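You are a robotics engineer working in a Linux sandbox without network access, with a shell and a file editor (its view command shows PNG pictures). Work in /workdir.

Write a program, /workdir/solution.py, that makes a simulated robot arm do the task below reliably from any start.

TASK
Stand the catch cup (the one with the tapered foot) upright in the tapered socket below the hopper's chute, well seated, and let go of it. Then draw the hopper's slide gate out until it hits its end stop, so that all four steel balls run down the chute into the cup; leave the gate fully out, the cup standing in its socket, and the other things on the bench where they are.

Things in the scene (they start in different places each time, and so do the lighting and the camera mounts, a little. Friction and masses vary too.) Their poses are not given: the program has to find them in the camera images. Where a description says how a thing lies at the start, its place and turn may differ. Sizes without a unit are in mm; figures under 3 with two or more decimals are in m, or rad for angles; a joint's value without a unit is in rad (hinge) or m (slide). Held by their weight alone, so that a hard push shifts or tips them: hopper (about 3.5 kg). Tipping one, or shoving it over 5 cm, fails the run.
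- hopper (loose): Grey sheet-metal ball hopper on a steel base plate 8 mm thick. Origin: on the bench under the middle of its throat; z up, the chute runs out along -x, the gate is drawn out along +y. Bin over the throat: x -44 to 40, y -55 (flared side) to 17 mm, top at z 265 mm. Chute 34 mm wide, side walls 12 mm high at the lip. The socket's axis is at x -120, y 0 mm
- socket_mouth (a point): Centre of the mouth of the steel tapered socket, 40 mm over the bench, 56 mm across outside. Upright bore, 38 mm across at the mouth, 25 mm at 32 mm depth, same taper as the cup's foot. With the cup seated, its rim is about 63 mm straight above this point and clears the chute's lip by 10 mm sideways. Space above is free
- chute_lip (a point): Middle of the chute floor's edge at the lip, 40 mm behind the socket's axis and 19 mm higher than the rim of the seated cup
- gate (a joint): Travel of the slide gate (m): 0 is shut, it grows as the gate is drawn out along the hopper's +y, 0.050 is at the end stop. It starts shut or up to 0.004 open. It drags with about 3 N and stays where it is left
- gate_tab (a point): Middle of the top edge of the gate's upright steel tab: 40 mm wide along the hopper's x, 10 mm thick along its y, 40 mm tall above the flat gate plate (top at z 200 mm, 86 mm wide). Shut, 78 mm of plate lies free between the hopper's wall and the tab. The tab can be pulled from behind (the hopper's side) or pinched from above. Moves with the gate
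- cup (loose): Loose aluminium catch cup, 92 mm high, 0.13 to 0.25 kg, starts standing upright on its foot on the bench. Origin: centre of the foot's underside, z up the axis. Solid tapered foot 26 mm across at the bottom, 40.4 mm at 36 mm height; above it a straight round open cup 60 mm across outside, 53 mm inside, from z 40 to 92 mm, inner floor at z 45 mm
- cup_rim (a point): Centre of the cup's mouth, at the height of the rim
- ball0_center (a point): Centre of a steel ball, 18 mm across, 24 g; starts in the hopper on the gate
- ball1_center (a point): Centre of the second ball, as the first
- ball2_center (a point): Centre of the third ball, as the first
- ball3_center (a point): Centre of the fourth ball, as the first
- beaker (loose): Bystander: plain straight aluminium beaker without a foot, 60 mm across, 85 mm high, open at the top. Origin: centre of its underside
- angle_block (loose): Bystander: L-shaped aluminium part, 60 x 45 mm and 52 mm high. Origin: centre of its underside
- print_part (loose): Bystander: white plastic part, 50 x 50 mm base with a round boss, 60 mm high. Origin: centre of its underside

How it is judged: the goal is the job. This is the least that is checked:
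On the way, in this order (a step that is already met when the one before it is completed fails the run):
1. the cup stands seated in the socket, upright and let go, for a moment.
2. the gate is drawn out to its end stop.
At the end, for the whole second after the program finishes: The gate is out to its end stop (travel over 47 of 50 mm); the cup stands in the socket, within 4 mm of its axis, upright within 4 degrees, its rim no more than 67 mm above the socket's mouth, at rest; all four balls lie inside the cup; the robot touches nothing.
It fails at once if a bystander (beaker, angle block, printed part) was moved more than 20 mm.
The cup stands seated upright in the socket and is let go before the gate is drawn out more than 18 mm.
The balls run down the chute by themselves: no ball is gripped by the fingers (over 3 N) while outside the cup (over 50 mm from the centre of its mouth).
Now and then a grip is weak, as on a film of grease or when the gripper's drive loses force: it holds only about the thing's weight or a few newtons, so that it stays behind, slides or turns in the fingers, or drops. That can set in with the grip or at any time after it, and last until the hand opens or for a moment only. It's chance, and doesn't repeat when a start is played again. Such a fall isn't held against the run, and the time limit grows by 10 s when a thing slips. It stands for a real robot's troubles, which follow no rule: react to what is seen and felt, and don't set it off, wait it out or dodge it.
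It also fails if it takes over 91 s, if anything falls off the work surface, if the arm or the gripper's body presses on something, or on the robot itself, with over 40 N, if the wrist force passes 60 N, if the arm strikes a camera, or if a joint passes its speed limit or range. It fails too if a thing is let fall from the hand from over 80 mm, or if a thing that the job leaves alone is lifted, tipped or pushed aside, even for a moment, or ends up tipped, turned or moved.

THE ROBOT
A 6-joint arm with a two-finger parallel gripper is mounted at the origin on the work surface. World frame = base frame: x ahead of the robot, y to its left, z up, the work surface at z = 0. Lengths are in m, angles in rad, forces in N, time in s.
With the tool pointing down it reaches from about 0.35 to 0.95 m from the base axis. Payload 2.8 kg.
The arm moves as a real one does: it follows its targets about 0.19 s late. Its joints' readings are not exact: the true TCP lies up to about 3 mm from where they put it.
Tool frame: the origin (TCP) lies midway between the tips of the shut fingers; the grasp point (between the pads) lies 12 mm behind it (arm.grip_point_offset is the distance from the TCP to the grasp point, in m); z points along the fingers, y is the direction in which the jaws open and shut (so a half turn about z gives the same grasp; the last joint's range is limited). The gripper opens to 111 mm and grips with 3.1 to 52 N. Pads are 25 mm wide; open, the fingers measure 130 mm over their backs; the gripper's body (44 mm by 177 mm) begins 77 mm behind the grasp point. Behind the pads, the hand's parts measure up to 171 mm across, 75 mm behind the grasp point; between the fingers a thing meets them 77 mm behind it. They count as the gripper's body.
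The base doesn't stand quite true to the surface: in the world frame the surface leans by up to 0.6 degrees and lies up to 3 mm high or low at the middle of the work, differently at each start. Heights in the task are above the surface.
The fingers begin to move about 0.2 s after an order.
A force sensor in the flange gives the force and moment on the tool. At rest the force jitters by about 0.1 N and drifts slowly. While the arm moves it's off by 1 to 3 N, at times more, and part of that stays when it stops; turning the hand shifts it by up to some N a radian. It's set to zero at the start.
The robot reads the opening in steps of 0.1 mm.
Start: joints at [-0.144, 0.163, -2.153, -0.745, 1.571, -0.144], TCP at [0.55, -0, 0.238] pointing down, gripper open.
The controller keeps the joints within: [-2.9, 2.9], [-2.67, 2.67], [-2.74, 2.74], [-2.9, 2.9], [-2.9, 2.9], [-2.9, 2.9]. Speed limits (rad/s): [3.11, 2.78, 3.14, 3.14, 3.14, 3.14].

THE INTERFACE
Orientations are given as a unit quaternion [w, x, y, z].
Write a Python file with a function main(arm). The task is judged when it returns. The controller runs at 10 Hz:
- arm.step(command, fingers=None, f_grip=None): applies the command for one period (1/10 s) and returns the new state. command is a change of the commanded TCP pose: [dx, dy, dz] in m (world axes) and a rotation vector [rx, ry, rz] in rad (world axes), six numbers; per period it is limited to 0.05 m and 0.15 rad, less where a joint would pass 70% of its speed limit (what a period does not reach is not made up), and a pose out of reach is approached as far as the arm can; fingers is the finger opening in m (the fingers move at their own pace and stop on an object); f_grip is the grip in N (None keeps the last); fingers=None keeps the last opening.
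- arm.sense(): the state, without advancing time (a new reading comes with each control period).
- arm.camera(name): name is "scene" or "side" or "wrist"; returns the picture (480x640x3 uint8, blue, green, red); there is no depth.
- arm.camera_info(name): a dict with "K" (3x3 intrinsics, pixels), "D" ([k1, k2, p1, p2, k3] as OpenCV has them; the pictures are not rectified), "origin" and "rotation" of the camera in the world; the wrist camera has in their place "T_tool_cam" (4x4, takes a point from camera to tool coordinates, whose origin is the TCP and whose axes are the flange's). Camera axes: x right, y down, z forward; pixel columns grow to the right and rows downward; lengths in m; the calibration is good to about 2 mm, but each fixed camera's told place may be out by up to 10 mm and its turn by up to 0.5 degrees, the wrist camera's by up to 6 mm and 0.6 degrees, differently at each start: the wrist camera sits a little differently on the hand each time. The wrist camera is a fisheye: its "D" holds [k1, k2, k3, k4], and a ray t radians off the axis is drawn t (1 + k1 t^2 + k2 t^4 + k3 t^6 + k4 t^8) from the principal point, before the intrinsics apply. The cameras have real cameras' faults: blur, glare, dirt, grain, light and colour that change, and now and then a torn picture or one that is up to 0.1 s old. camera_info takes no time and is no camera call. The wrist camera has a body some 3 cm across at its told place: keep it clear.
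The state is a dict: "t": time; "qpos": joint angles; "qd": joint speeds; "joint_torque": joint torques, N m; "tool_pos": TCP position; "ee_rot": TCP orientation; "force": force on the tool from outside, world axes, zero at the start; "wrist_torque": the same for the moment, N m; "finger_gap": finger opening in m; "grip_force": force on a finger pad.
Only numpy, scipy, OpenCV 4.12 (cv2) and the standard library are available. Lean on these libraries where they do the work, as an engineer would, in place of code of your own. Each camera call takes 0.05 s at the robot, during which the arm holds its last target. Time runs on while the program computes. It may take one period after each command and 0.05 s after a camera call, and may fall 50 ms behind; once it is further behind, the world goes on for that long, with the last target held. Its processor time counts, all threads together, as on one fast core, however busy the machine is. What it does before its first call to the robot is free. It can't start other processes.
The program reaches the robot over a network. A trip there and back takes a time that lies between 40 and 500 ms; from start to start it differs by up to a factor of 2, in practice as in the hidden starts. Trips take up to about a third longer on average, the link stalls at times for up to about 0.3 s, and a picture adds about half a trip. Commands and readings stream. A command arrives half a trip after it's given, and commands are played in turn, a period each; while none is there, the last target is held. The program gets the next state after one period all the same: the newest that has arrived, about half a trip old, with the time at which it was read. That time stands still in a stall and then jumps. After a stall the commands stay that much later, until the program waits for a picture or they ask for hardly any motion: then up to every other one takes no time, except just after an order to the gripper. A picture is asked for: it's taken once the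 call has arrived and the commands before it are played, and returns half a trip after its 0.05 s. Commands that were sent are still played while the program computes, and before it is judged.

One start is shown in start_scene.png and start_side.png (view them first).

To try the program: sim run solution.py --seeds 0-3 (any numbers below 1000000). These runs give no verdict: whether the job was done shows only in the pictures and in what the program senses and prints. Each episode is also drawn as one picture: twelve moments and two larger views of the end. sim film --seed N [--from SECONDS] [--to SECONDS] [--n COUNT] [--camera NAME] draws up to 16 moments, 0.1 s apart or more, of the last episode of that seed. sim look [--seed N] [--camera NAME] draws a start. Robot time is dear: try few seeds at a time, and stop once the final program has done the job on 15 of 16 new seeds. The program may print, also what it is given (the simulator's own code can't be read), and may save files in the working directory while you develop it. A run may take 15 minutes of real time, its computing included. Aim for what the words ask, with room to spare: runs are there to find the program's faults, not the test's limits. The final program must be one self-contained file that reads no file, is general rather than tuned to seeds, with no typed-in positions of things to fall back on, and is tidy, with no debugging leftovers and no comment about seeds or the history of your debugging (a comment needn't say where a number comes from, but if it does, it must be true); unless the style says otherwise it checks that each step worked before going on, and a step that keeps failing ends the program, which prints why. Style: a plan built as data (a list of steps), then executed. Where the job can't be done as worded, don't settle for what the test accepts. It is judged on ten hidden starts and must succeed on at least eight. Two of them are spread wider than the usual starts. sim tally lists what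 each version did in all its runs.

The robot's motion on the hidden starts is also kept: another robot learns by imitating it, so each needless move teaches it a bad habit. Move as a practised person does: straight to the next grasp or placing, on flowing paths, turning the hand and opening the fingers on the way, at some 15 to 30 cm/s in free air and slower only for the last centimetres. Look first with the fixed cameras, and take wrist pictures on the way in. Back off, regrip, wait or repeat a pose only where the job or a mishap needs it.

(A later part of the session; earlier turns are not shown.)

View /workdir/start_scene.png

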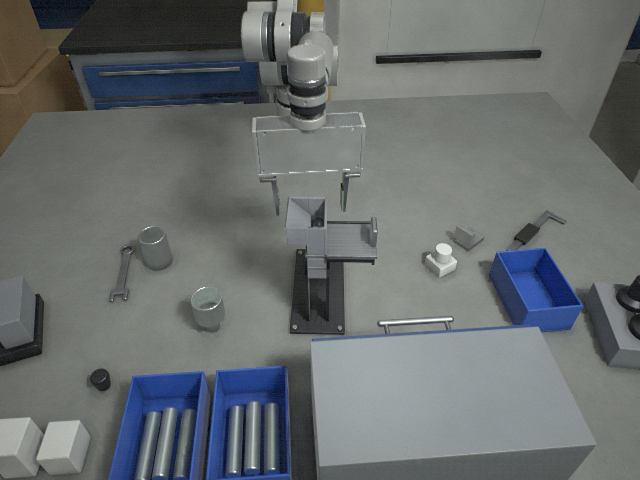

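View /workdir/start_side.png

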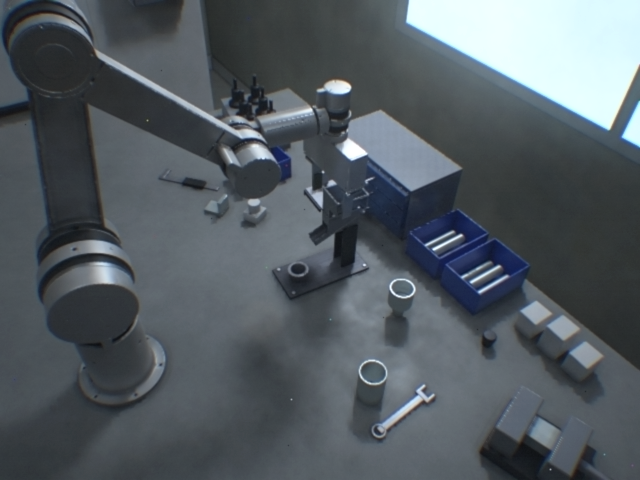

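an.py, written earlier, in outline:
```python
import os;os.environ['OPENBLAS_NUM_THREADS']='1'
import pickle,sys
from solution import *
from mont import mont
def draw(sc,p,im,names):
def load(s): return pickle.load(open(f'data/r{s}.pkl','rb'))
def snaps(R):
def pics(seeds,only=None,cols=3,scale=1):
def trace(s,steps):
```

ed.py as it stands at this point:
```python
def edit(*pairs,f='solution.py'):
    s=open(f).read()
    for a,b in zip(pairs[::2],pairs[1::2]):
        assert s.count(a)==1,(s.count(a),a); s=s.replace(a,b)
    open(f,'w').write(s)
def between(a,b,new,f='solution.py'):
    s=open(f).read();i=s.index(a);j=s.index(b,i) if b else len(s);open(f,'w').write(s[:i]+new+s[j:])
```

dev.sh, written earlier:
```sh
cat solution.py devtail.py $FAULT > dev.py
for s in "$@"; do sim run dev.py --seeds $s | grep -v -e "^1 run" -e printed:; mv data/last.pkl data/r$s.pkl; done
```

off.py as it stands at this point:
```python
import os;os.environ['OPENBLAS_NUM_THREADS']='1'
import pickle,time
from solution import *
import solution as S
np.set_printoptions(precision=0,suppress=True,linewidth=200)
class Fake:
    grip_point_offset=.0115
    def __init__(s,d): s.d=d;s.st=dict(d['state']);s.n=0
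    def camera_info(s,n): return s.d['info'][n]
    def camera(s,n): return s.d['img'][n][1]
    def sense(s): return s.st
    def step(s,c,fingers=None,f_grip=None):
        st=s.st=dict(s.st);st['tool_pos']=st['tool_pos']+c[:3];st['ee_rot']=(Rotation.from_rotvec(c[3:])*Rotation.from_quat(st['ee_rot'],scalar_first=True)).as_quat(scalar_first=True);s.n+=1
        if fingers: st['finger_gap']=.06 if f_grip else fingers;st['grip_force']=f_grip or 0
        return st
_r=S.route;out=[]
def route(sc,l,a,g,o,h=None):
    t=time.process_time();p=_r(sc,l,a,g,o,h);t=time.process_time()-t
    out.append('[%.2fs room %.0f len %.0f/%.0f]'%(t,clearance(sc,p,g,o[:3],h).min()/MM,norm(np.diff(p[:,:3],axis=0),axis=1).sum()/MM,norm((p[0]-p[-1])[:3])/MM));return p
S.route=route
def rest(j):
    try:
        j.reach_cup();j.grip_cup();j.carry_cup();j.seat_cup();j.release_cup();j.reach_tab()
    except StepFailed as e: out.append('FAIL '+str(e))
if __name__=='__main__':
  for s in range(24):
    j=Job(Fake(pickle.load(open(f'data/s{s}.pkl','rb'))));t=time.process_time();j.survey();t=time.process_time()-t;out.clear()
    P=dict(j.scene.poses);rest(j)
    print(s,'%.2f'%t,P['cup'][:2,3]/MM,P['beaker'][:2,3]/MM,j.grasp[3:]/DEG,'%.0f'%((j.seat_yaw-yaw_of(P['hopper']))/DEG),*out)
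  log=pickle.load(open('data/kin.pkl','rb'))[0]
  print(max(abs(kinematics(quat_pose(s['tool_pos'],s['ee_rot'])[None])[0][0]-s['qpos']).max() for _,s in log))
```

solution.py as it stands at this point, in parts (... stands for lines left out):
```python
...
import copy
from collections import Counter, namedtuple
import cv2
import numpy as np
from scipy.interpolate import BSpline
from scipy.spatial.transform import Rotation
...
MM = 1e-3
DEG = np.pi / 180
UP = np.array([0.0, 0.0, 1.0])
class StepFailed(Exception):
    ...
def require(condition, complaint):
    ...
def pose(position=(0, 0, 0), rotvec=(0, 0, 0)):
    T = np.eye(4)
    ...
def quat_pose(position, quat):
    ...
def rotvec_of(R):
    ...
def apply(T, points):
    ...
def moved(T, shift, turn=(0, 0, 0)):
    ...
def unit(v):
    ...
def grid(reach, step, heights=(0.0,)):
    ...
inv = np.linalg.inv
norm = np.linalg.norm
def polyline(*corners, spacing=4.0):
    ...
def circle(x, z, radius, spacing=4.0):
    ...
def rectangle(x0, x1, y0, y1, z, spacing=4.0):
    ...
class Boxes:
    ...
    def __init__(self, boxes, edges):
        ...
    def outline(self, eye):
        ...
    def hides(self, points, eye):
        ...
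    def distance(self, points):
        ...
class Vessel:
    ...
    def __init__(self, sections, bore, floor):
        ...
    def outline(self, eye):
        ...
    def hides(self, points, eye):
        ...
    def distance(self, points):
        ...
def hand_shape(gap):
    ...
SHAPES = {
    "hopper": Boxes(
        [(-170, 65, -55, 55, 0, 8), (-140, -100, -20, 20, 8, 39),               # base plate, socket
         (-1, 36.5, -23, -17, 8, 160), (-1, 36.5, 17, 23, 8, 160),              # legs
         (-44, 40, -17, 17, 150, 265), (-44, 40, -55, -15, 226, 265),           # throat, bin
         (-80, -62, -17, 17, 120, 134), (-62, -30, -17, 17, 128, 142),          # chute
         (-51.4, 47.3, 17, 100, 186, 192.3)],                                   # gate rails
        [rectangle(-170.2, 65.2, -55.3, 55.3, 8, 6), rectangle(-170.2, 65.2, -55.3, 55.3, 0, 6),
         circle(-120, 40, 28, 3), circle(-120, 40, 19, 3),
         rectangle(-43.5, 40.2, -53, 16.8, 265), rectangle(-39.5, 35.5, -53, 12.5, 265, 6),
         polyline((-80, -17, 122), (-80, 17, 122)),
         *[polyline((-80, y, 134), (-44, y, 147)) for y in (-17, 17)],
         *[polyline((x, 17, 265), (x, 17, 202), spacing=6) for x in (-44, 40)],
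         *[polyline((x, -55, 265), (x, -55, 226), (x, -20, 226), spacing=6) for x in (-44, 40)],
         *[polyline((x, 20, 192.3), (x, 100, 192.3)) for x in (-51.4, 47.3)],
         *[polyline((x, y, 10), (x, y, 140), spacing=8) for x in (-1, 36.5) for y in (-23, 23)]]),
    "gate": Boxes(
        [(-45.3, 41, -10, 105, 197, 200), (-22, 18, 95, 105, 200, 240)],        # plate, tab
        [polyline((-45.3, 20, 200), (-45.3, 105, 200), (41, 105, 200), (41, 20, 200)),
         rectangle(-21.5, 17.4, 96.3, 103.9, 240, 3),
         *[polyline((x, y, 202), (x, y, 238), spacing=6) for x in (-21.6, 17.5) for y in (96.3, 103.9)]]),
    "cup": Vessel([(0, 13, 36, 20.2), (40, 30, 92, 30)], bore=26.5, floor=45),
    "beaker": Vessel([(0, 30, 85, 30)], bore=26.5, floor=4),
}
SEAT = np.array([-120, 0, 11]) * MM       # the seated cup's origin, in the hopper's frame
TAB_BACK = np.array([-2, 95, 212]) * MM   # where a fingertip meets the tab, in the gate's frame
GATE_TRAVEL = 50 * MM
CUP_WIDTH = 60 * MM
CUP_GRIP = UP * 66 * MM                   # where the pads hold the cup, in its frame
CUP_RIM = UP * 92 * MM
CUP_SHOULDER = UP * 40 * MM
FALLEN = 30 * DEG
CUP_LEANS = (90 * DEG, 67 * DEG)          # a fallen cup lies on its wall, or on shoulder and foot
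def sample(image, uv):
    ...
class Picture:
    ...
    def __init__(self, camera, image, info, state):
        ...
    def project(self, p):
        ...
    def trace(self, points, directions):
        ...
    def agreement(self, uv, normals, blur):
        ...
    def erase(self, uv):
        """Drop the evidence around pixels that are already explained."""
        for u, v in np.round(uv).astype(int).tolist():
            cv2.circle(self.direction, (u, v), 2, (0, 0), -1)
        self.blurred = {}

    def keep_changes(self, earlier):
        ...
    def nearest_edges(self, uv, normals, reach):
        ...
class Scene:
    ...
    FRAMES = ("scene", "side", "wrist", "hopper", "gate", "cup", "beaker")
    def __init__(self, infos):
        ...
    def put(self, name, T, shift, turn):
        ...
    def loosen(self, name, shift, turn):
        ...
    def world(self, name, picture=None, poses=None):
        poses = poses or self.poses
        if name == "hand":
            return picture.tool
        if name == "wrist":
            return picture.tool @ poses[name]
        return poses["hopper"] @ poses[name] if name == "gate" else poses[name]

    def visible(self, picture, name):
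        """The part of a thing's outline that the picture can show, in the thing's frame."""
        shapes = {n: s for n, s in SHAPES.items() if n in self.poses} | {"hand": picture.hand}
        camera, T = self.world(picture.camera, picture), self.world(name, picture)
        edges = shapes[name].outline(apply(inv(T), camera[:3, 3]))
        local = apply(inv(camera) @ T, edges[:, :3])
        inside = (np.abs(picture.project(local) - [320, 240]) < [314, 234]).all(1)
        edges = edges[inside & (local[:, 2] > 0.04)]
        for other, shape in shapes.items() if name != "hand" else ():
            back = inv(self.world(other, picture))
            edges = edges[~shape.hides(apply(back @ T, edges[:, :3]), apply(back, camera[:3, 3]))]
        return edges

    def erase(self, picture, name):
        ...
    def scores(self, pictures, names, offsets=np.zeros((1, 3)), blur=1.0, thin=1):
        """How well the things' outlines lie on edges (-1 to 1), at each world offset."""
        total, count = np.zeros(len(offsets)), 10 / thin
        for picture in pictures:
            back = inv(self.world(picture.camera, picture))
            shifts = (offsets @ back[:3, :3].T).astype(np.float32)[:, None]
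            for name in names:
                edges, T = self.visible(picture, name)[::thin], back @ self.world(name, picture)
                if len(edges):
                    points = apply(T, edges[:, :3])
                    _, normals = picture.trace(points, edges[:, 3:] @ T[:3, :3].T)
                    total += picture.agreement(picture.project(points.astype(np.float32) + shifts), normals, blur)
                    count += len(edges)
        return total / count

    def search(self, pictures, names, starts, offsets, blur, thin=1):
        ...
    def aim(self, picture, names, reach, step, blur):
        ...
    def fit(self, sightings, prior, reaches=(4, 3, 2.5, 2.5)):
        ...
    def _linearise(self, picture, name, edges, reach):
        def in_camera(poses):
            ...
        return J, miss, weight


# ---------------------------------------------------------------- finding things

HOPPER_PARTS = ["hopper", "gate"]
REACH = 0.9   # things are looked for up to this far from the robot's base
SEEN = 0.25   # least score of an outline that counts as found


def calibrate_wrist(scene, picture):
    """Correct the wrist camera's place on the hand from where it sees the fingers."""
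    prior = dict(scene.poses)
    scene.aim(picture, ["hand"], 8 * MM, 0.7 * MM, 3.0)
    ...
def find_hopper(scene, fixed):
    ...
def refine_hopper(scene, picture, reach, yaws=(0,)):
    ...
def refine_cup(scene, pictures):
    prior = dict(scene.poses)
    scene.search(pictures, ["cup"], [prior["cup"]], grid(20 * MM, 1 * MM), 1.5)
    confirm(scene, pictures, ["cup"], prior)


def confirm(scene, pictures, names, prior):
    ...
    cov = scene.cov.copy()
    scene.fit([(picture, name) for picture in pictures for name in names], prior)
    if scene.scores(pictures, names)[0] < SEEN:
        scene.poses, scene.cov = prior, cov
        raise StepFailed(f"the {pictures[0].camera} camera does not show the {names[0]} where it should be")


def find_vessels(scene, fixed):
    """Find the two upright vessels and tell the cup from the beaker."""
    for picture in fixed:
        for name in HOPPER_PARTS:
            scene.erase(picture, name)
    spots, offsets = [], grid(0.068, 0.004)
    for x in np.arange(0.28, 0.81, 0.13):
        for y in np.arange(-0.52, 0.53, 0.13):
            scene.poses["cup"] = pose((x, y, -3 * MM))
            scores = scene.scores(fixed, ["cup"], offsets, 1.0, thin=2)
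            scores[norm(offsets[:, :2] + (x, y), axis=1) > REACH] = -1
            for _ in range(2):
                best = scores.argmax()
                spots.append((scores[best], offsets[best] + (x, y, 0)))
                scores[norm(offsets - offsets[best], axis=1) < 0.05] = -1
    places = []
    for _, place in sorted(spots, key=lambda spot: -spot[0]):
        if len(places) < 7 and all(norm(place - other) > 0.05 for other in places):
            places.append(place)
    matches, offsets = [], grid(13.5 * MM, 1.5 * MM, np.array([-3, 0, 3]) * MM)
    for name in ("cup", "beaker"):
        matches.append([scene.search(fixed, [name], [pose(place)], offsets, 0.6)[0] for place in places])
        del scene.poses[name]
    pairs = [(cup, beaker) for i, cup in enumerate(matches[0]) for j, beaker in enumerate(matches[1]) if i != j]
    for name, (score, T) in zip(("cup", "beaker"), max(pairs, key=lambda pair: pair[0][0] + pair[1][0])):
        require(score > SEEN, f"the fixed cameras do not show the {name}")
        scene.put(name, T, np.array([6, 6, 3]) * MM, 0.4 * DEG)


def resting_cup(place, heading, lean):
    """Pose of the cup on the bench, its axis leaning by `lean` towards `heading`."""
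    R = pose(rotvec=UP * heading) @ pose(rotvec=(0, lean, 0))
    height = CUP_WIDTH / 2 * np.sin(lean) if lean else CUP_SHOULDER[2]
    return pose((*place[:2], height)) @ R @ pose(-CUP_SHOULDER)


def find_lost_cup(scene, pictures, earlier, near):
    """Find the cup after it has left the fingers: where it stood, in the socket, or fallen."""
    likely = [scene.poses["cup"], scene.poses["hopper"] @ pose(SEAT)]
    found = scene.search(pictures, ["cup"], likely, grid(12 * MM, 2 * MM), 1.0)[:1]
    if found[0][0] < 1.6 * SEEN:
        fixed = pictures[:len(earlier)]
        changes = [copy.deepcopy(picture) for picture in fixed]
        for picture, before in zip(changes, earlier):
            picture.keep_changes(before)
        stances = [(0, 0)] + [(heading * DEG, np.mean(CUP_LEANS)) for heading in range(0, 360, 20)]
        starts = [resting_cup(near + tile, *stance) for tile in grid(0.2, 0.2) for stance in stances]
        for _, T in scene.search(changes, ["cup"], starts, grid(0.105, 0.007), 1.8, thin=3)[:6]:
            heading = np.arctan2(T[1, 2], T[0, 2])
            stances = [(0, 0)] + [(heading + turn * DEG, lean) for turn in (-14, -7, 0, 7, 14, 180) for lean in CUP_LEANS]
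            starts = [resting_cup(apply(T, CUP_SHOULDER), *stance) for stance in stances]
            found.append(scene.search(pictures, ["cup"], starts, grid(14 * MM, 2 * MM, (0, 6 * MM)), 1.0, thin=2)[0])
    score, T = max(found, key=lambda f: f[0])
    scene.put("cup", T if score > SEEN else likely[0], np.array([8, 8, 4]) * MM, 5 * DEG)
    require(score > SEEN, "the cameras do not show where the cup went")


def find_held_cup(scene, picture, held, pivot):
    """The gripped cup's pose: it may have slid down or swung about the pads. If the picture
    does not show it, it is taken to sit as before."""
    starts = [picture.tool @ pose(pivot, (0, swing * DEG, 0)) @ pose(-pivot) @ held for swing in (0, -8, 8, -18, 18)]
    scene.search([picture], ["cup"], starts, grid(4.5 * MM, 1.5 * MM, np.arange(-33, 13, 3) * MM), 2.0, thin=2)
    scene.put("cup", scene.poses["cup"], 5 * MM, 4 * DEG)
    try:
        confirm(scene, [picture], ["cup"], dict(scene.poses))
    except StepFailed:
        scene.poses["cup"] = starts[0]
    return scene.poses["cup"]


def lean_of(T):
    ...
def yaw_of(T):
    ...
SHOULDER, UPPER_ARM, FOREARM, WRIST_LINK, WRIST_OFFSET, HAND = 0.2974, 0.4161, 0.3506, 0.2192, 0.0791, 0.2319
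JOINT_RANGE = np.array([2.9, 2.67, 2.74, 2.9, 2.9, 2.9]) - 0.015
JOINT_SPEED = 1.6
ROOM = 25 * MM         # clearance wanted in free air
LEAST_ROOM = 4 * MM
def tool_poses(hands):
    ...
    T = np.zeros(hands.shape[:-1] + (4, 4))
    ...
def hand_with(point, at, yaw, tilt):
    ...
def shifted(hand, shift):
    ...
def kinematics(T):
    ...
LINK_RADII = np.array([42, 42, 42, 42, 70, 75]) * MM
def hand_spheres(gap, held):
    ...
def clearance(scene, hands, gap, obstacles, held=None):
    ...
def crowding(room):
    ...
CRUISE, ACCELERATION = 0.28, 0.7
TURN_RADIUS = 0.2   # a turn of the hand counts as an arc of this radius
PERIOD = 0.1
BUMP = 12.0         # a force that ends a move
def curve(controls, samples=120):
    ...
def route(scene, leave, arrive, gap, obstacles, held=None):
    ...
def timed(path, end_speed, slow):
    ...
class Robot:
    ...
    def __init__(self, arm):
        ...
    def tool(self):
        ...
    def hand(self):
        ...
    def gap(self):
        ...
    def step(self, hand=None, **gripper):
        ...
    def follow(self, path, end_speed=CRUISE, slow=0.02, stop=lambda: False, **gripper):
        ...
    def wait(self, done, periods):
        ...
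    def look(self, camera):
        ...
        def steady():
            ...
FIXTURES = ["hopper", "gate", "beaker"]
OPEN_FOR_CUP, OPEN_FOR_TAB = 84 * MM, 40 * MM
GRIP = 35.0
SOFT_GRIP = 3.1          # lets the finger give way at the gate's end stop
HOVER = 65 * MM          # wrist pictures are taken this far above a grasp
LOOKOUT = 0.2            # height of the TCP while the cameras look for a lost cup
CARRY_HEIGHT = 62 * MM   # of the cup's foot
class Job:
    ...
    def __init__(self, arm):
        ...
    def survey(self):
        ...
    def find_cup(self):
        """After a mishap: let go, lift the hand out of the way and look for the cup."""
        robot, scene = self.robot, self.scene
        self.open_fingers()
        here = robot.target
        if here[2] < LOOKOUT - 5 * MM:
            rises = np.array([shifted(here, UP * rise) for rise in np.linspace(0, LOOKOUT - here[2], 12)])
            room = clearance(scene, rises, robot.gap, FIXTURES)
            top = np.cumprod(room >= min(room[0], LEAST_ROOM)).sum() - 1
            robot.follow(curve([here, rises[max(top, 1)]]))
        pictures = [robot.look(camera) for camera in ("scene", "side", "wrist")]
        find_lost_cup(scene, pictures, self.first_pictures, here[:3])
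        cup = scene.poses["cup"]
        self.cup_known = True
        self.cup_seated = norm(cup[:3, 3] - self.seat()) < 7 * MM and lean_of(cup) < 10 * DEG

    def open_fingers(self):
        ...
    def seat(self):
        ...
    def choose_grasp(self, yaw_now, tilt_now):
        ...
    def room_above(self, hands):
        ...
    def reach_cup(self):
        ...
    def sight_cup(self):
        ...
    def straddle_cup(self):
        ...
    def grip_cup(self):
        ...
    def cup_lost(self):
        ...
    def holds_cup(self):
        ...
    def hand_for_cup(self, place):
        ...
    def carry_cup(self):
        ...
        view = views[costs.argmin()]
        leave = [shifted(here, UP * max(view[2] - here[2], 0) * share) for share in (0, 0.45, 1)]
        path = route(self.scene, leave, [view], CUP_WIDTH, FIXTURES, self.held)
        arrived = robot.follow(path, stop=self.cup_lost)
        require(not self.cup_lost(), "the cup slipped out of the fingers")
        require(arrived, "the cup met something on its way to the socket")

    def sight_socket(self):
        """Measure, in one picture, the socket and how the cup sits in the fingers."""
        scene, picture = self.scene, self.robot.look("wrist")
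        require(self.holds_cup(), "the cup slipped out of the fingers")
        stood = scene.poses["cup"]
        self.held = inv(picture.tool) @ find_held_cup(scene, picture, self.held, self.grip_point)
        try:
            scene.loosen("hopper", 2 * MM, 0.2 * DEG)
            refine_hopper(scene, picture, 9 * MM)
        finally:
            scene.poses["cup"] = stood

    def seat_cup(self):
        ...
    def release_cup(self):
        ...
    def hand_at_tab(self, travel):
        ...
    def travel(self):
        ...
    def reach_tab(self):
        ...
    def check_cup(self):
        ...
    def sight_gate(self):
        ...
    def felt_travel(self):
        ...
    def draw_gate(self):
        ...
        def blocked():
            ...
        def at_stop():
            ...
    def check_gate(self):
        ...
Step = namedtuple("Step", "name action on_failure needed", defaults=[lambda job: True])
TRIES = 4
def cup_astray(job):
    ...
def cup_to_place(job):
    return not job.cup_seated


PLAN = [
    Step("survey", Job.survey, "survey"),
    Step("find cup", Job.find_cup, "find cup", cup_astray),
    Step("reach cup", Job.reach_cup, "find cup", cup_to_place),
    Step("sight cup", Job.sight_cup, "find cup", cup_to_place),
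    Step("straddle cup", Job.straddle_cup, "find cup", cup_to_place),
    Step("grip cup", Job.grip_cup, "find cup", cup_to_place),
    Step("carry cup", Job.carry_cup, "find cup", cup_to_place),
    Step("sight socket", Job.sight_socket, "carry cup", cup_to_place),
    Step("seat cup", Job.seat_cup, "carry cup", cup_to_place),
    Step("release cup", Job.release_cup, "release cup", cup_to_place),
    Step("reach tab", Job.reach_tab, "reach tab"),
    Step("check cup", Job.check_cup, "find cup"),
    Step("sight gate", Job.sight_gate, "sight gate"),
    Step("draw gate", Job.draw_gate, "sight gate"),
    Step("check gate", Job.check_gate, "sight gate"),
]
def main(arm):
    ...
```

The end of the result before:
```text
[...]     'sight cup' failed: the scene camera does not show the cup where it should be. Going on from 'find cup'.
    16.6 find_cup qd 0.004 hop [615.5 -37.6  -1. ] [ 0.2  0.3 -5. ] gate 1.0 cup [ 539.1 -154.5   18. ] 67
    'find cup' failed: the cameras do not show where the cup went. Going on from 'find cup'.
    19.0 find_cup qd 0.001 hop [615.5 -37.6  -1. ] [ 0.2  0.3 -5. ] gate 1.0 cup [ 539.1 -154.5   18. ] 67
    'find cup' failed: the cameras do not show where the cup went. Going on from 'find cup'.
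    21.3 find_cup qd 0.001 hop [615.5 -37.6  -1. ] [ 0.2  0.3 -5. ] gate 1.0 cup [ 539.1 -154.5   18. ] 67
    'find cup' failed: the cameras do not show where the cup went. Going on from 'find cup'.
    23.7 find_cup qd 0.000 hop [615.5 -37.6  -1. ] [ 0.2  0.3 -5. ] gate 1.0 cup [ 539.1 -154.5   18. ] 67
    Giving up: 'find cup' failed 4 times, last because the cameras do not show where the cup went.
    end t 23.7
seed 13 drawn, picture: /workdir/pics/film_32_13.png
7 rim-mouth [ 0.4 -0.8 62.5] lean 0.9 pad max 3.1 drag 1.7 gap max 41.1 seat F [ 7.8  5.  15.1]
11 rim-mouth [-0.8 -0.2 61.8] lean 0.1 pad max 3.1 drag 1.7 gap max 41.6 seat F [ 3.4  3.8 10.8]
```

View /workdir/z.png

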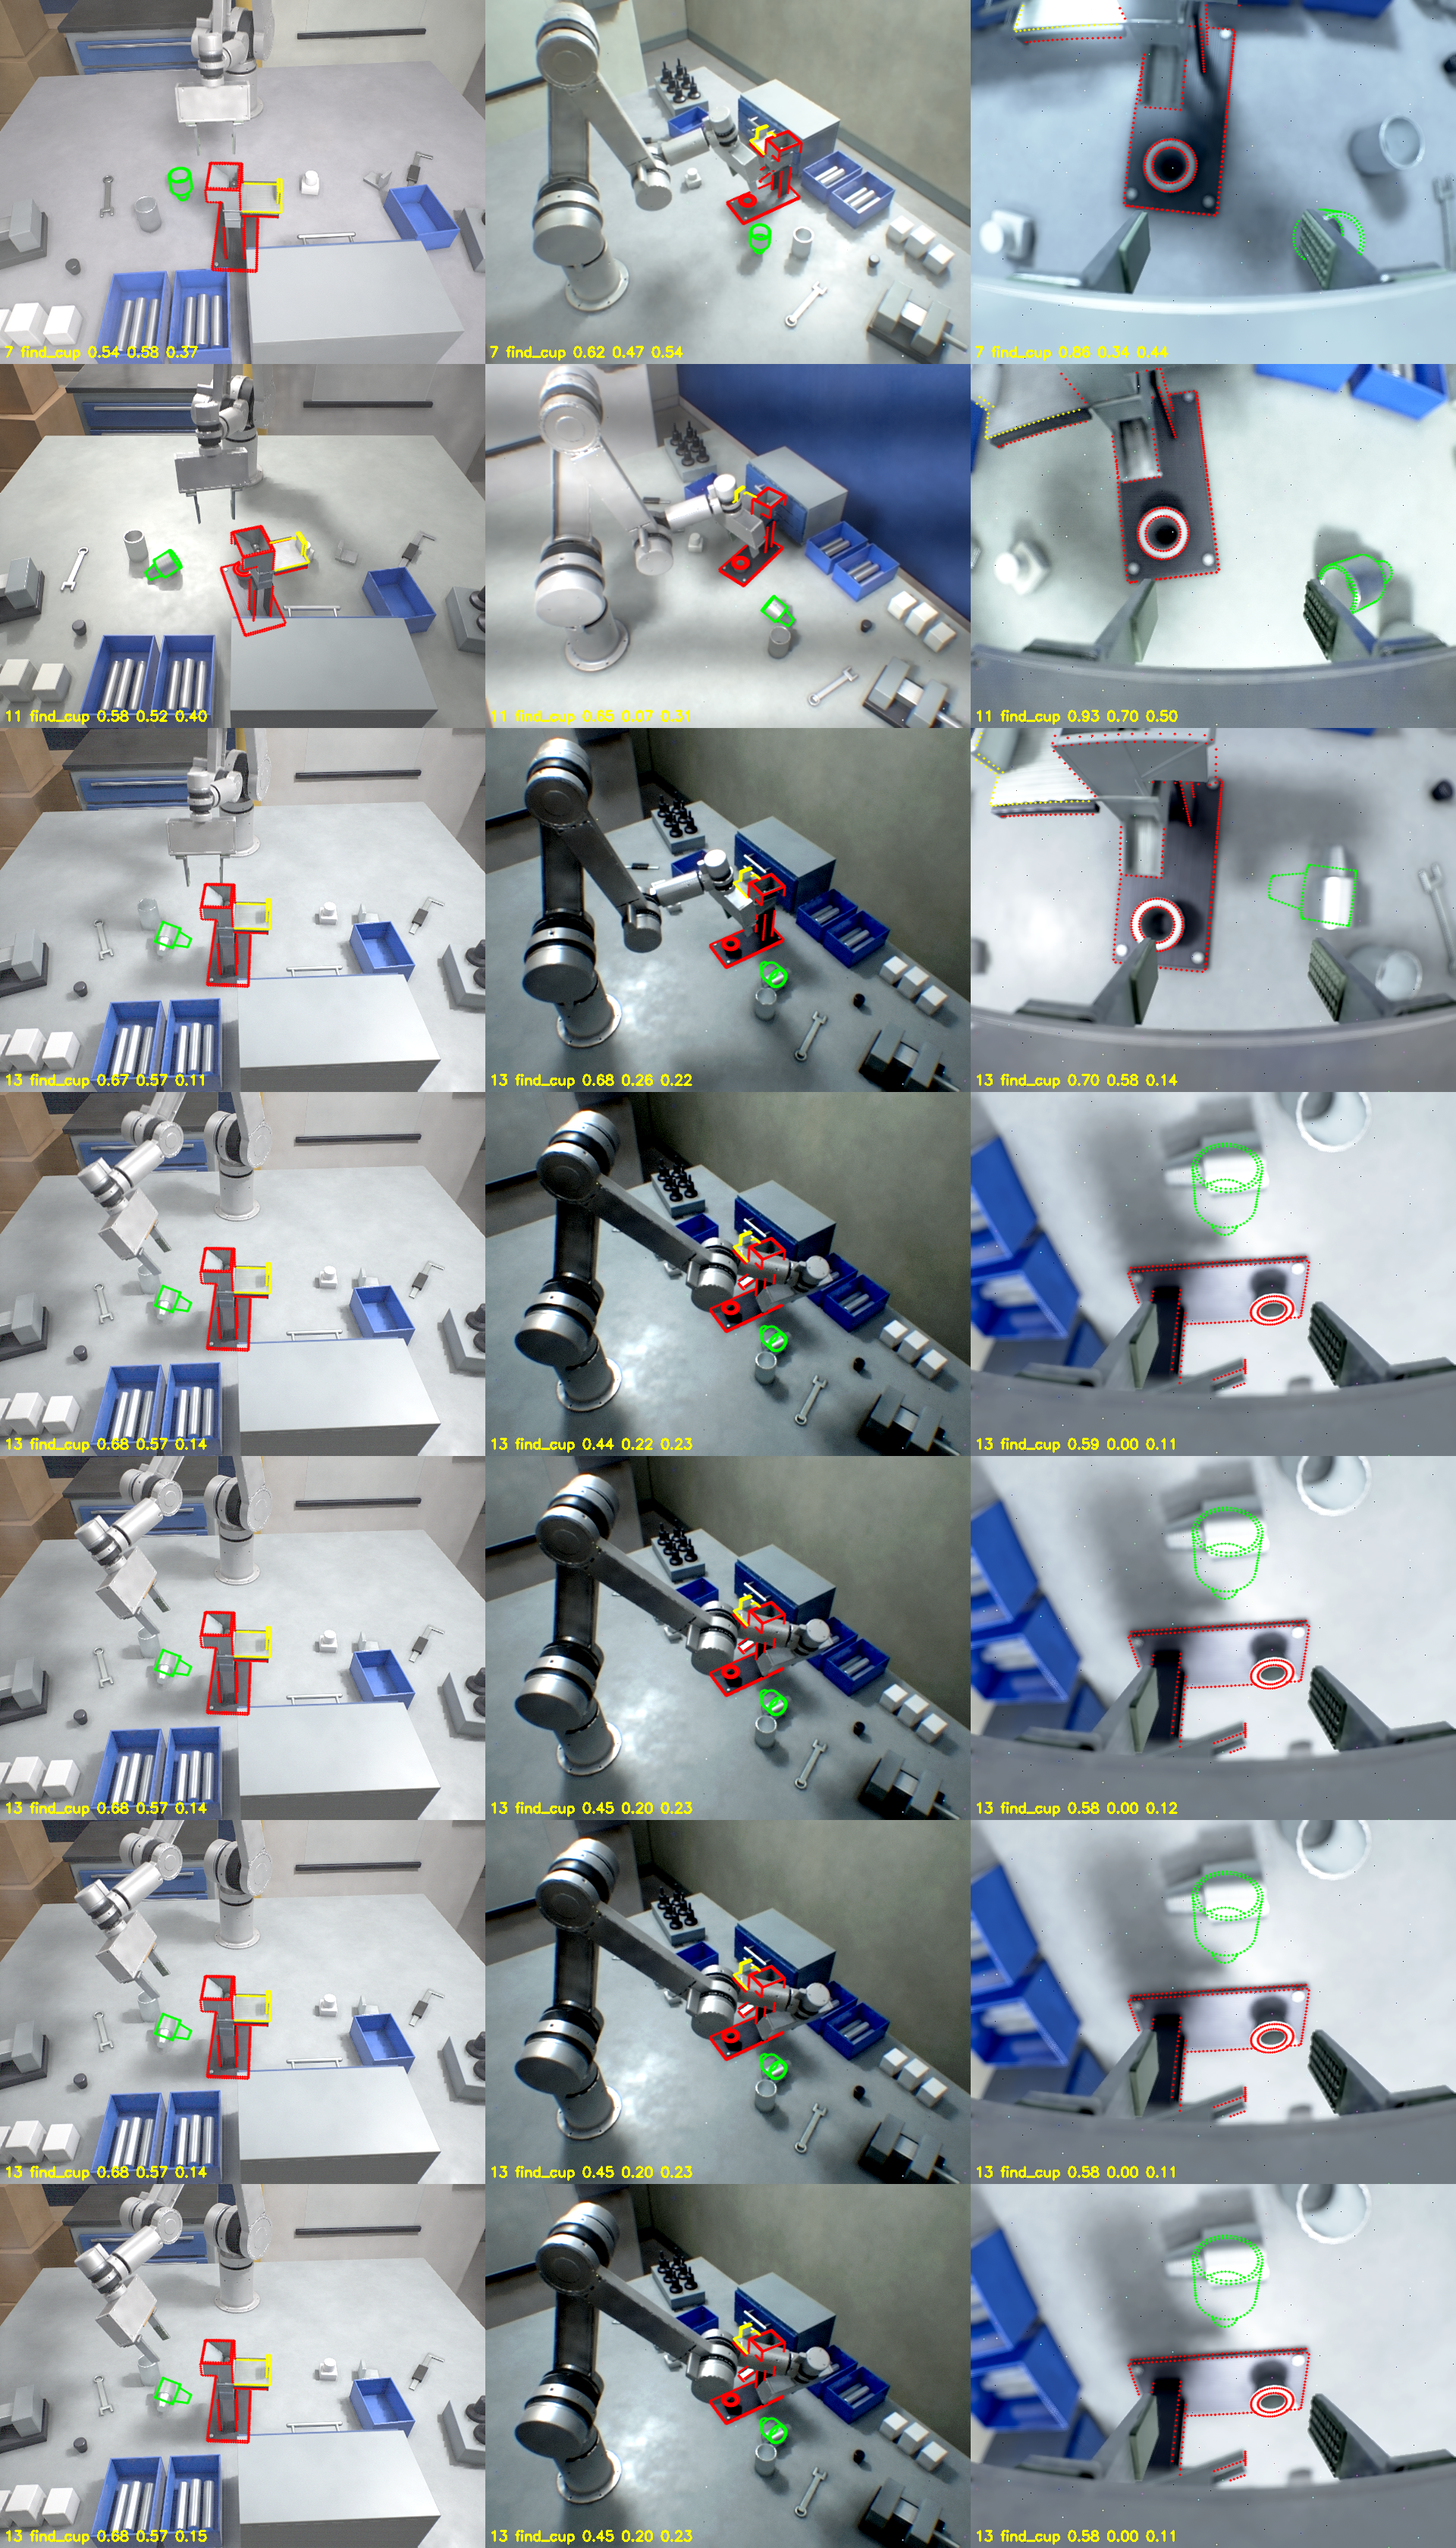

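```bash
cd /workdir; sed -i 's/.06 if f_grip else fingers/.06 if abs(fingers-.045)<.001 else fingers/' off.py
cat > t4.py <<'E'
from an import *
import time
np.set_printoptions(precision=2)
def cases(s):
    R=load(s);S=list(snaps(R));first=[S[0][2],S[1][2]];F=[x for x in S if x[0]=='find_cup']
    I=[i for i,x in enumerate(F) if x[2].camera=='scene'][:2]
    for i in I:
        sc=F[i][1];sc.poses['cup']=S[0][1].poses['cup'];yield sc,[x[2] for x in F[i:i+3]],first,[x[3] for x in F[i:i+3]]
if __name__=='__main__':
  o=[]
  for s in sys.argv[1:]:
    for sc,P,first,ims in cases(s):
        t=time.process_time()
        try:find_lost_cup(sc,P,first,P[2].tool[:3,3])
        except StepFailed as e:print(e)
        T=sc.poses['cup'];print(s,'%.1fs'%(time.process_time()-t),T[:3,3]/MM,T[:3,2],[sc.scores([p],['cup']) for p in P],sc.scores(P,['cup']),sc.scores(P,['cup'],thin=2))
        o+=[draw(sc,P[2],ims[2],['cup'])]
        if s=='13':
            for f in sc.search(P,['cup'],[resting_cup((.535,-.2),h*DEG,l) for h in range(0,360,8) for l in CUP_LEANS],grid(.04,.002),1.0,2)[:4]:print('   ',f[0],f[1][:3,3],f[1][:3,2])
  mont(o,min(4,len(o)),'z.png',.75)
E
python3 t4.py 13 11
```

```text
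13 1.3s [ 539.2  -154.36   17.99] [-0.16 -0.91  0.39] [array([0.11]), array([0.22]), array([0.14])] [0.17] [0.17]
    0.29710265159606936 [ 0.58 -0.22  0.03] [-1.    0.07  0.  ]
    0.27581551902652407 [ 0.58 -0.22  0.03] [-1.   -0.07  0.  ]
    0.2603927254676819 [ 0.53 -0.16  0.01] [-0.1  -0.92  0.39]
    0.25174469841851127 [ 0.52 -0.27  0.01] [0.03 0.92 0.39]
the cameras do not show where the cup went
13 1.2s [ 659.5 -250.5    3. ] [0. 0. 1.] [array([-0.]), array([0.06]), array([0.03])] [0.03] [0.03]
    0.3310395797880569 [ 0.58 -0.23  0.03] [-1.    0.07  0.  ]
    0.3125018336109279 [ 0.58 -0.22  0.03] [-1.   -0.07  0.  ]
    0.2269139888897613 [ 0.54 -0.27  0.01] [-0.1   0.92  0.39]
    0.22549709501002618 [ 0.53 -0.16  0.01] [-0.1  -0.92  0.39]
11 1.2s [ 532.78 -267.39   11.99] [-0.36  0.85  0.39] [array([0.42]), array([0.3]), array([0.49])] [0.41] [0.4]
```

```bash
cd /workdir; cat > t5.py <<'E'
from t4 import *
for sc,P,first,ims in cases(13):
    ch=copy.deepcopy(P[:2])
    for p,b in zip(ch,first):p.keep_changes(b)
    near=P[2].tool[:3,3]
    st=[resting_cup(near+t,h*DEG,np.mean(CUP_LEANS)) for t in grid(.2,.2) for h in range(0,360,20)]
    for f in sc.search(ch,['cup'],st,grid(.105,.007),1.8,3)[:12]:
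        sc.poses['cup']=f[1];print('%.2f'%f[0],apply(f[1],CUP_SHOULDER),f[1][:3,2],sc.scores(ch,['cup'],blur=1.8),[len(sc.visible(p,'cup')) for p in P])
    f=sc.search(P,['cup'],[resting_cup((.54,-.22),h*DEG,90*DEG) for h in range(168,184,2)],grid(.01,.001),1.0)[0]
    print(f[0],[sc.scores([p],['cup']) for p in P+ch])
    o=[draw(sc,p,i,['cup']) for p,i in zip(P,ims)]
mont(o,3,'z.png')
E
python3 t5.py
```

```text
0.19 [ 0.54 -0.18  0.03] [-0.17 -0.97  0.2 ] [0.15] [119, 159, 105]
0.18 [ 0.54 -0.24  0.03] [-0.17  0.97  0.2 ] [0.14] [168, 120, 160]
0.17 [ 0.5  -0.21  0.03] [0.98 0.   0.2 ] [0.16] [166, 116, 156]
0.17 [ 0.51 -0.19  0.03] [ 0.92 -0.34  0.2 ] [0.12] [165, 118, 103]
0.16 [ 0.54 -0.22  0.03] [-0.17 -0.97  0.2 ] [0.14] [120, 161, 117]
0.16 [ 0.53 -0.24  0.03] [0.17 0.97 0.2 ] [0.12] [163, 126, 160]
0.16 [0.27 0.2  0.03] [-0.92  0.34  0.2 ] [0.16] [128, 169, 0]
0.15 [ 0.52 -0.19  0.03] [ 0.17 -0.97  0.2 ] [0.17] [168, 164, 107]
0.15 [0.39 0.16 0.03] [-0.75  0.63  0.2 ] [0.04] [126, 116, 59]
0.15 [ 0.55 -0.21  0.03] [-0.92  0.34  0.2 ] [0.15] [126, 166, 163]
0.14 [ 0.51 -0.22  0.03] [ 0.17 -0.97  0.2 ] [0.06] [169, 156, 118]
0.14 [ 0.56 -0.18  0.03] [-0.49 -0.85  0.2 ] [0.12] [126, 165, 103]
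0.34340059189569383 [array([0.33]), array([0.29]), array([0.36]), array([0.3]), array([0.23])]
0.23 [0.61 0.02 0.03] [-0.75  0.63  0.2 ] [0.15] [126, 129, 74]
0.18 [ 0.54 -0.24  0.03] [-0.17  0.97  0.2 ] [0.17] [168, 122, 118]
0.18 [ 0.53 -0.19  0.03] [ 0.17 -0.97  0.2 ] [0.17] [168, 164, 158]
0.14 [ 0.54 -0.22  0.03] [-0.17 -0.97  0.2 ] [0.14] [120, 161, 160]
0.14 [0.56 0.09 0.03] [-0.49  0.85  0.2 ] [0.09] [120, 120, 96]
0.14 [0.59 0.09 0.03] [-0.92  0.34  0.2 ] [0.1] [126, 155, 80]
0.14 [0.62 0.04 0.03] [ 0.17 -0.97  0.2 ] [0.02] [147, 70, 83]
0.13 [ 0.54 -0.22  0.03] [-0.98  0.    0.2 ] [0.13] [126, 142, 164]
0.13 [0.36 0.08 0.03] [ 0.92 -0.34  0.2 ] [0.11] [104, 168, 40]
0.13 [ 0.57 -0.33  0.03] [-0.49  0.85  0.2 ] [0.14] [169, 168, 78]
0.13 [0.47 0.08 0.03] [-0.98  0.    0.2 ] [0.1] [65, 163, 81]
0.13 [0.47 0.08 0.03] [-0.92 -0.34  0.2 ] [0.12] [65, 163, 79]
0.3887085248065251 [array([0.27]), array([0.33]), array([0.53]), array([0.26]), array([0.28])]
```

```bash
cd /workdir; python3 - <<'E'
from ed import *
between("def find_lost_cup","def find_held_cup",'''def turned_cup(T, angle):
    """The cup's pose, turned about the vertical through its shoulder."""
    middle = apply(T, CUP_SHOULDER)
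    return pose(middle, UP * angle) @ pose(-middle) @ T


def find_lost_cup(scene, fixed, wrist, earlier):
    """Find the cup after it has left the fingers: where it stood, in the socket, or fallen."""
    pictures = fixed + [wrist]
    likely = [scene.poses["cup"], scene.poses["hopper"] @ pose(SEAT)]
    found = scene.search(pictures, ["cup"], likely, grid(12 * MM, 2 * MM), 1.0)[:1]
    if found[0][0] < 1.6 * SEEN:
        for picture, before in zip(fixed, earlier):
            picture.keep_changes(before)
        del scene.poses["cup"]
        for name in ("hand", "hopper", "gate", "beaker"):
            scene.erase(wrist, name)
        stances = [(0, 0)] + [(heading * DEG, np.mean(CUP_LEANS)) for heading in range(0, 360, 20)]
        starts = [resting_cup(wrist.tool[:3, 3] + tile, *stance) for tile in grid(0.24, 0.24) for stance in stances]
        rough = scene.search(fixed, ["cup"], starts, grid(0.126, 0.007), 1.8, thin=3)
        places = distinct([(score, apply(T, CUP_SHOULDER)) for score, T in rough], 4)
        stances = [(0, 0)] + [(heading * DEG, lean) for heading in range(0, 360, 10) for lean in CUP_LEANS]
        starts = [resting_cup(place, *stance) for place in places for stance in stances]
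        rough = scene.search(pictures, ["cup"], starts, grid(42 * MM, 3 * MM), 1.3, thin=3)
        starts = [turned_cup(T, turn * DEG) for _, T in rough[:8] for turn in (-4, 0, 4)]
        found += scene.search(pictures, ["cup"], starts, grid(6 * MM, 1.5 * MM, np.array([-2, 1, 4, 8]) * MM), 1.0)
    score, T = max(found, key=lambda f: f[0])
    scene.put("cup", T if score > SEEN else likely[0], np.array([8, 8, 4]) * MM, 5 * DEG)
    require(score > SEEN, "the cameras do not show where the cup went")


''')
between("    places = []\n","    matches, offsets","    places = distinct(spots, 7)\n")
edit("def find_vessels",'''def distinct(spots, count):
    """The best places among (score, place) pairs that lie apart from each other."""
    places = []
    for _, place in sorted(spots, key=lambda spot: -spot[0]):
        if len(places) < count and all(norm(place - other) > 0.05 for other in places):
            places.append(place)
    return places


def find_vessels''','''        pictures = [robot.look(camera) for camera in ("scene", "side", "wrist")]
        find_lost_cup(scene, pictures, self.first_pictures, here[:3])
''','''        find_lost_cup(scene, [robot.look("scene"), robot.look("side")], robot.look("wrist"), self.first_pictures)
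''','''    scene.search(pictures, ["cup"], [prior["cup"]], grid(20 * MM, 1 * MM), 1.5)
''','''    turns = (0, -6, 6, -12, 12) if lean_of(prior["cup"]) > FALLEN else (0,)
    scene.search(pictures, ["cup"], [turned_cup(prior["cup"], turn * DEG) for turn in turns], grid(20 * MM, 1 * MM), 1.5)
''',"(u, v), 2, (0, 0), -1)",'(u, v), 5 if self.camera == "wrist" else 2, (0, 0), -1)',"SEEN = 0.25 ","SEEN = 0.22 ",
'''def visible(self, picture, name):''','''def visible(self, picture, name, thin=1):''',"outline(apply(inv(T), camera[:3, 3]))\n","outline(apply(inv(T), camera[:3, 3]))[::thin]\n","self.visible(picture, name)[::thin]","self.visible(picture, name, thin)")
edit("find_lost_cup(sc,P,first,P[2].tool[:3,3])","find_lost_cup(sc,P[:2],P[2],first)","if s=='13'","if 0",f='t4.py')
E
python3 t4.py 13 11 7; FAULT=f_drop.py bash dev.sh 13;  FAULT=f_late.py bash dev.sh 4 20; python3 -c "
from an import *
audit([7,11,13,4,20]);pics([13,4,20],['sight_cup','sight_socket'],4,.75)"
```

View /workdir/z.png

```text
13 2.4s [ 584.21 -226.42   28.  ] [-1.    0.07  0.  ] [array([0.33]), array([0.23]), array([0.38])] [0.33] [0.33]
13 2.5s [ 583.8  -226.41   28.  ] [-1.  0.  0.] [array([0.29]), array([0.28]), array([0.54])] [0.38] [0.36]
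11 0.0s [531.37   8.35  10.18] [0. 0. 1.] [array([0.28]), array([0.22]), array([0.52])] [0.38] [0.38]
7 0.0s [ 466. -191.    0.] [0. 0. 1.] [array([0.37]), array([0.58]), array([0.42])] [0.49] [0.49]
seed 13: ran (36.31 s, 3.53 s of it while the program computed)
  peaks (forces smoothed over 0.04 s; joint_speed as a share of its limit): {'wrist_N': 14.12, 'joint_speed': 0.52}
    0.8 survey qd 0.002 hop [615.5 -37.6  -1.1] [ 0.2  0.3 -5. ] gate 1.0 cup [ 659.5 -250.5    3. ] 0
    3.7 reach_cup [ 0. 16.] 0
    4.2 sight_cup qd 0.036 hop [615.5 -37.6  -1. ] [ 0.2  0.3 -5. ] gate 1.0 cup [ 659.5 -251.2    1.2] 0
    5.7 grip_cup  held [-18.1  -0.   52. ] [15.7  0. ]
    'carry cup' failed: the cup slipped out of the fingers. Going on from 'find cup'.
    9.6 find_cup qd 0.010 hop [615.5 -37.6  -1. ] [ 0.2  0.3 -5. ] gate 1.0 cup [ 594.6 -214.6   10. ] 67
    13.2 reach_cup [ 4. 28.] -160
    13.8 sight_cup qd 0.015 hop [615.5 -37.5  -1. ] [ 0.2  0.3 -4.9] gate 1.0 cup [ 595.9 -223.5   10.7] 67
    15.4 grip_cup  held [41.7  0.  39.7] [-36.2  -0. ]
    19.7 sight_socket qd 0.016 hop [614.3 -37.8  -3. ] [ 0.1  0.3 -4.9] gate 1.0 cup [ 595.9 -223.5   10.7] 67 held [39.1 -1.7 41.7] [-36.2   0.2]
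    24.2 seat_cup 
    28.4 check_cup qd 0.244 hop [614.3 -37.8  -3. ] [ 0.1  0.3 -4.9] gate 1.0 cup [494.8 -27.5   8.7] 0
    28.9 sight_gate qd 0.005 hop [615.8 -38.   -2.5] [ 0.1  0.2 -4.8] gate 0.9
    32.6 check_gate qd 0.025 hop [614.7 -37.8  -2.8] [ 0.   0.2 -4.8] gate 50.7
    Done: the cup is seated and the gate is out at its end stop.
    end t 32.6
seed 13 drawn, picture: /workdir/pics/film_33_13.png
seed 4: ran (20.12 s, 0.9 s of it while the program computed)
  peaks (forces smoothed over 0.04 s; joint_speed as a share of its limit): {'wrist_N': 2.69, 'joint_speed': 0.36}
    0.8 survey qd 0.002 hop [615.7 -24.7  -0.9] [ -0.1   0.2 -10.9] gate 2.1 cup [ 517.5 -248.     3. ] 0
    3.5 reach_cup [-10.  16.] -10
    4.0 sight_cup qd 0.039 hop [615.7 -24.7  -0.6] [ -0.1   0.2 -10.9] gate 2.1 cup [ 518.1 -248.     1.3] 0
    5.6 grip_cup  held [-18.2   0.   51.9] [15.8 -0. ]
    7.5 sight_socket qd 0.017 hop [615.7 -24.7  -0.6] [ -0.1   0.2 -10.9] gate 2.1 cup [ 518.1 -248.     1.3] 0 held [-18.2   0.   51.9] [15.8 -0. ]
    'sight socket' failed: the cup slipped out of the fingers. Going on from 'carry cup'.
    'carry cup' failed: the cup is not in the fingers. Going on from 'find cup'.
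    9.7 find_cup qd 0.010 hop [615.7 -24.7  -0.6] [ -0.1   0.2 -10.9] gate 2.1 cup [493.9  -3.9  10.9] 0
    11.7 check_cup qd 0.134 hop [615.7 -24.7  -0.6] [ -0.1   0.2 -10.9] gate 2.1 cup [493.9  -3.9  10.9] 0
    'check cup' failed: the cup does not stand in the socket. Going on from 'find cup'.
    13.3 check_cup qd 0.175 hop [615.7 -24.7  -0.6] [ -0.1   0.2 -10.9] gate 2.1 cup [493.9  -3.9  10.9] 0
    'check cup' failed: the cup does not stand in the socket. Going on from 'find cup'.
    14.9 check_cup qd 0.120 hop [615.7 -24.7  -0.6] [ -0.1   0.2 -10.9] gate 2.1 cup [493.9  -3.9  10.9] 0
    'check cup' failed: the cup does not stand in the socket. Going on from 'find cup'.
    16.6 check_cup qd 0.159 hop [615.7 -24.7  -0.6] [ -0.1   0.2 -10.9] gate 2.1 cup [493.9  -3.9  10.9] 0
    Giving up: 'check cup' failed 4 times, last because the cup does not stand in the socket.
    end t 16.6
seed 4 drawn, picture: /workdir/pics/film_34_4.png
seed 20: ran (19.57 s, 0.92 s of it while the program computed)
  peaks (forces smoothed over 0.04 s; joint_speed as a share of its limit): {'wrist_N': 3.31, 'joint_speed': 0.33}
    0.6 survey qd 0.001 hop [631.8 -95.2   1. ] [-0.1 -0.2  4.7] gate 2.3 cup [ 622. -342.    3.] 0
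    3.4 reach_cup [ 0. 16.] 0
    3.9 sight_cup qd 0.022 hop [631.8 -95.2   1.1] [-0.1 -0.2  4.7] gate 2.3 cup [ 622.2 -341.6    2.3] 0
    5.3 grip_cup  held [-18.2   0.   51.9] [15.8 -0. ]
    7.6 sight_socket qd 0.033 hop [631.8 -95.2   1.1] [-0.1 -0.2  4.7] gate 2.3 cup [ 622.2 -341.6    2.3] 0 held [-18.2   0.   51.9] [15.8 -0. ]
    'sight socket' failed: the cup slipped out of the fingers. Going on from 'carry cup'.
    'carry cup' failed: the cup is not in the fingers. Going on from 'find cup'.
    9.5 find_cup qd 0.024 hop [631.8 -95.2   1.1] [-0.1 -0.2  4.7] gate 2.3 cup [ 512.2 -105.1   11.7] 0
    11.5 check_cup qd 0.166 hop [631.8 -95.2   1.1] [-0.1 -0.2  4.7] gate 2.3 cup [ 512.2 -105.1   11.7] 0
    'check cup' failed: the cup does not stand in the socket. Going on from 'find cup'.
    13.1 check_cup qd 0.181 hop [631.8 -95.2   1.1] [-0.1 -0.2  4.7] gate 2.3 cup [ 512.2 -105.1   11.7] 0
    'check cup' failed: the cup does not stand in the socket. Going on from 'find cup'.
    14.6 check_cup qd 0.228 hop [631.8 -95.2   1.1] [-0.1 -0.2  4.7] gate 2.3 cup [ 512.2 -105.1   11.7] 0
    'check cup' failed: the cup does not stand in the socket. Going on from 'find cup'.
    16.1 check_cup qd 0.155 hop [631.8 -95.2   1.1] [-0.1 -0.2  4.7] gate 2.3 cup [ 512.2 -105.1   11.7] 0
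    Giving up: 'check cup' failed 4 times, last because the cup does not stand in the socket.
    end t 16.1
seed 20 drawn, picture: /workdir/pics/film_35_20.png
7 rim-mouth [ 0.4 -0.8 62.5] lean 0.9 pad max 3.1 drag 1.7 gap max 41.1 seat F [ 7.8  5.  15.1]
11 rim-mouth [-0.8 -0.2 61.8] lean 0.1 pad max 3.1 drag 1.7 gap max 41.6 seat F [ 3.4  3.8 10.8]
13 rim-mouth [ 0.  0. 62.] lean 0.3 pad max 3.0 drag 1.7 gap max 40.1 seat F [ 9.4  5.4 15. ]
```

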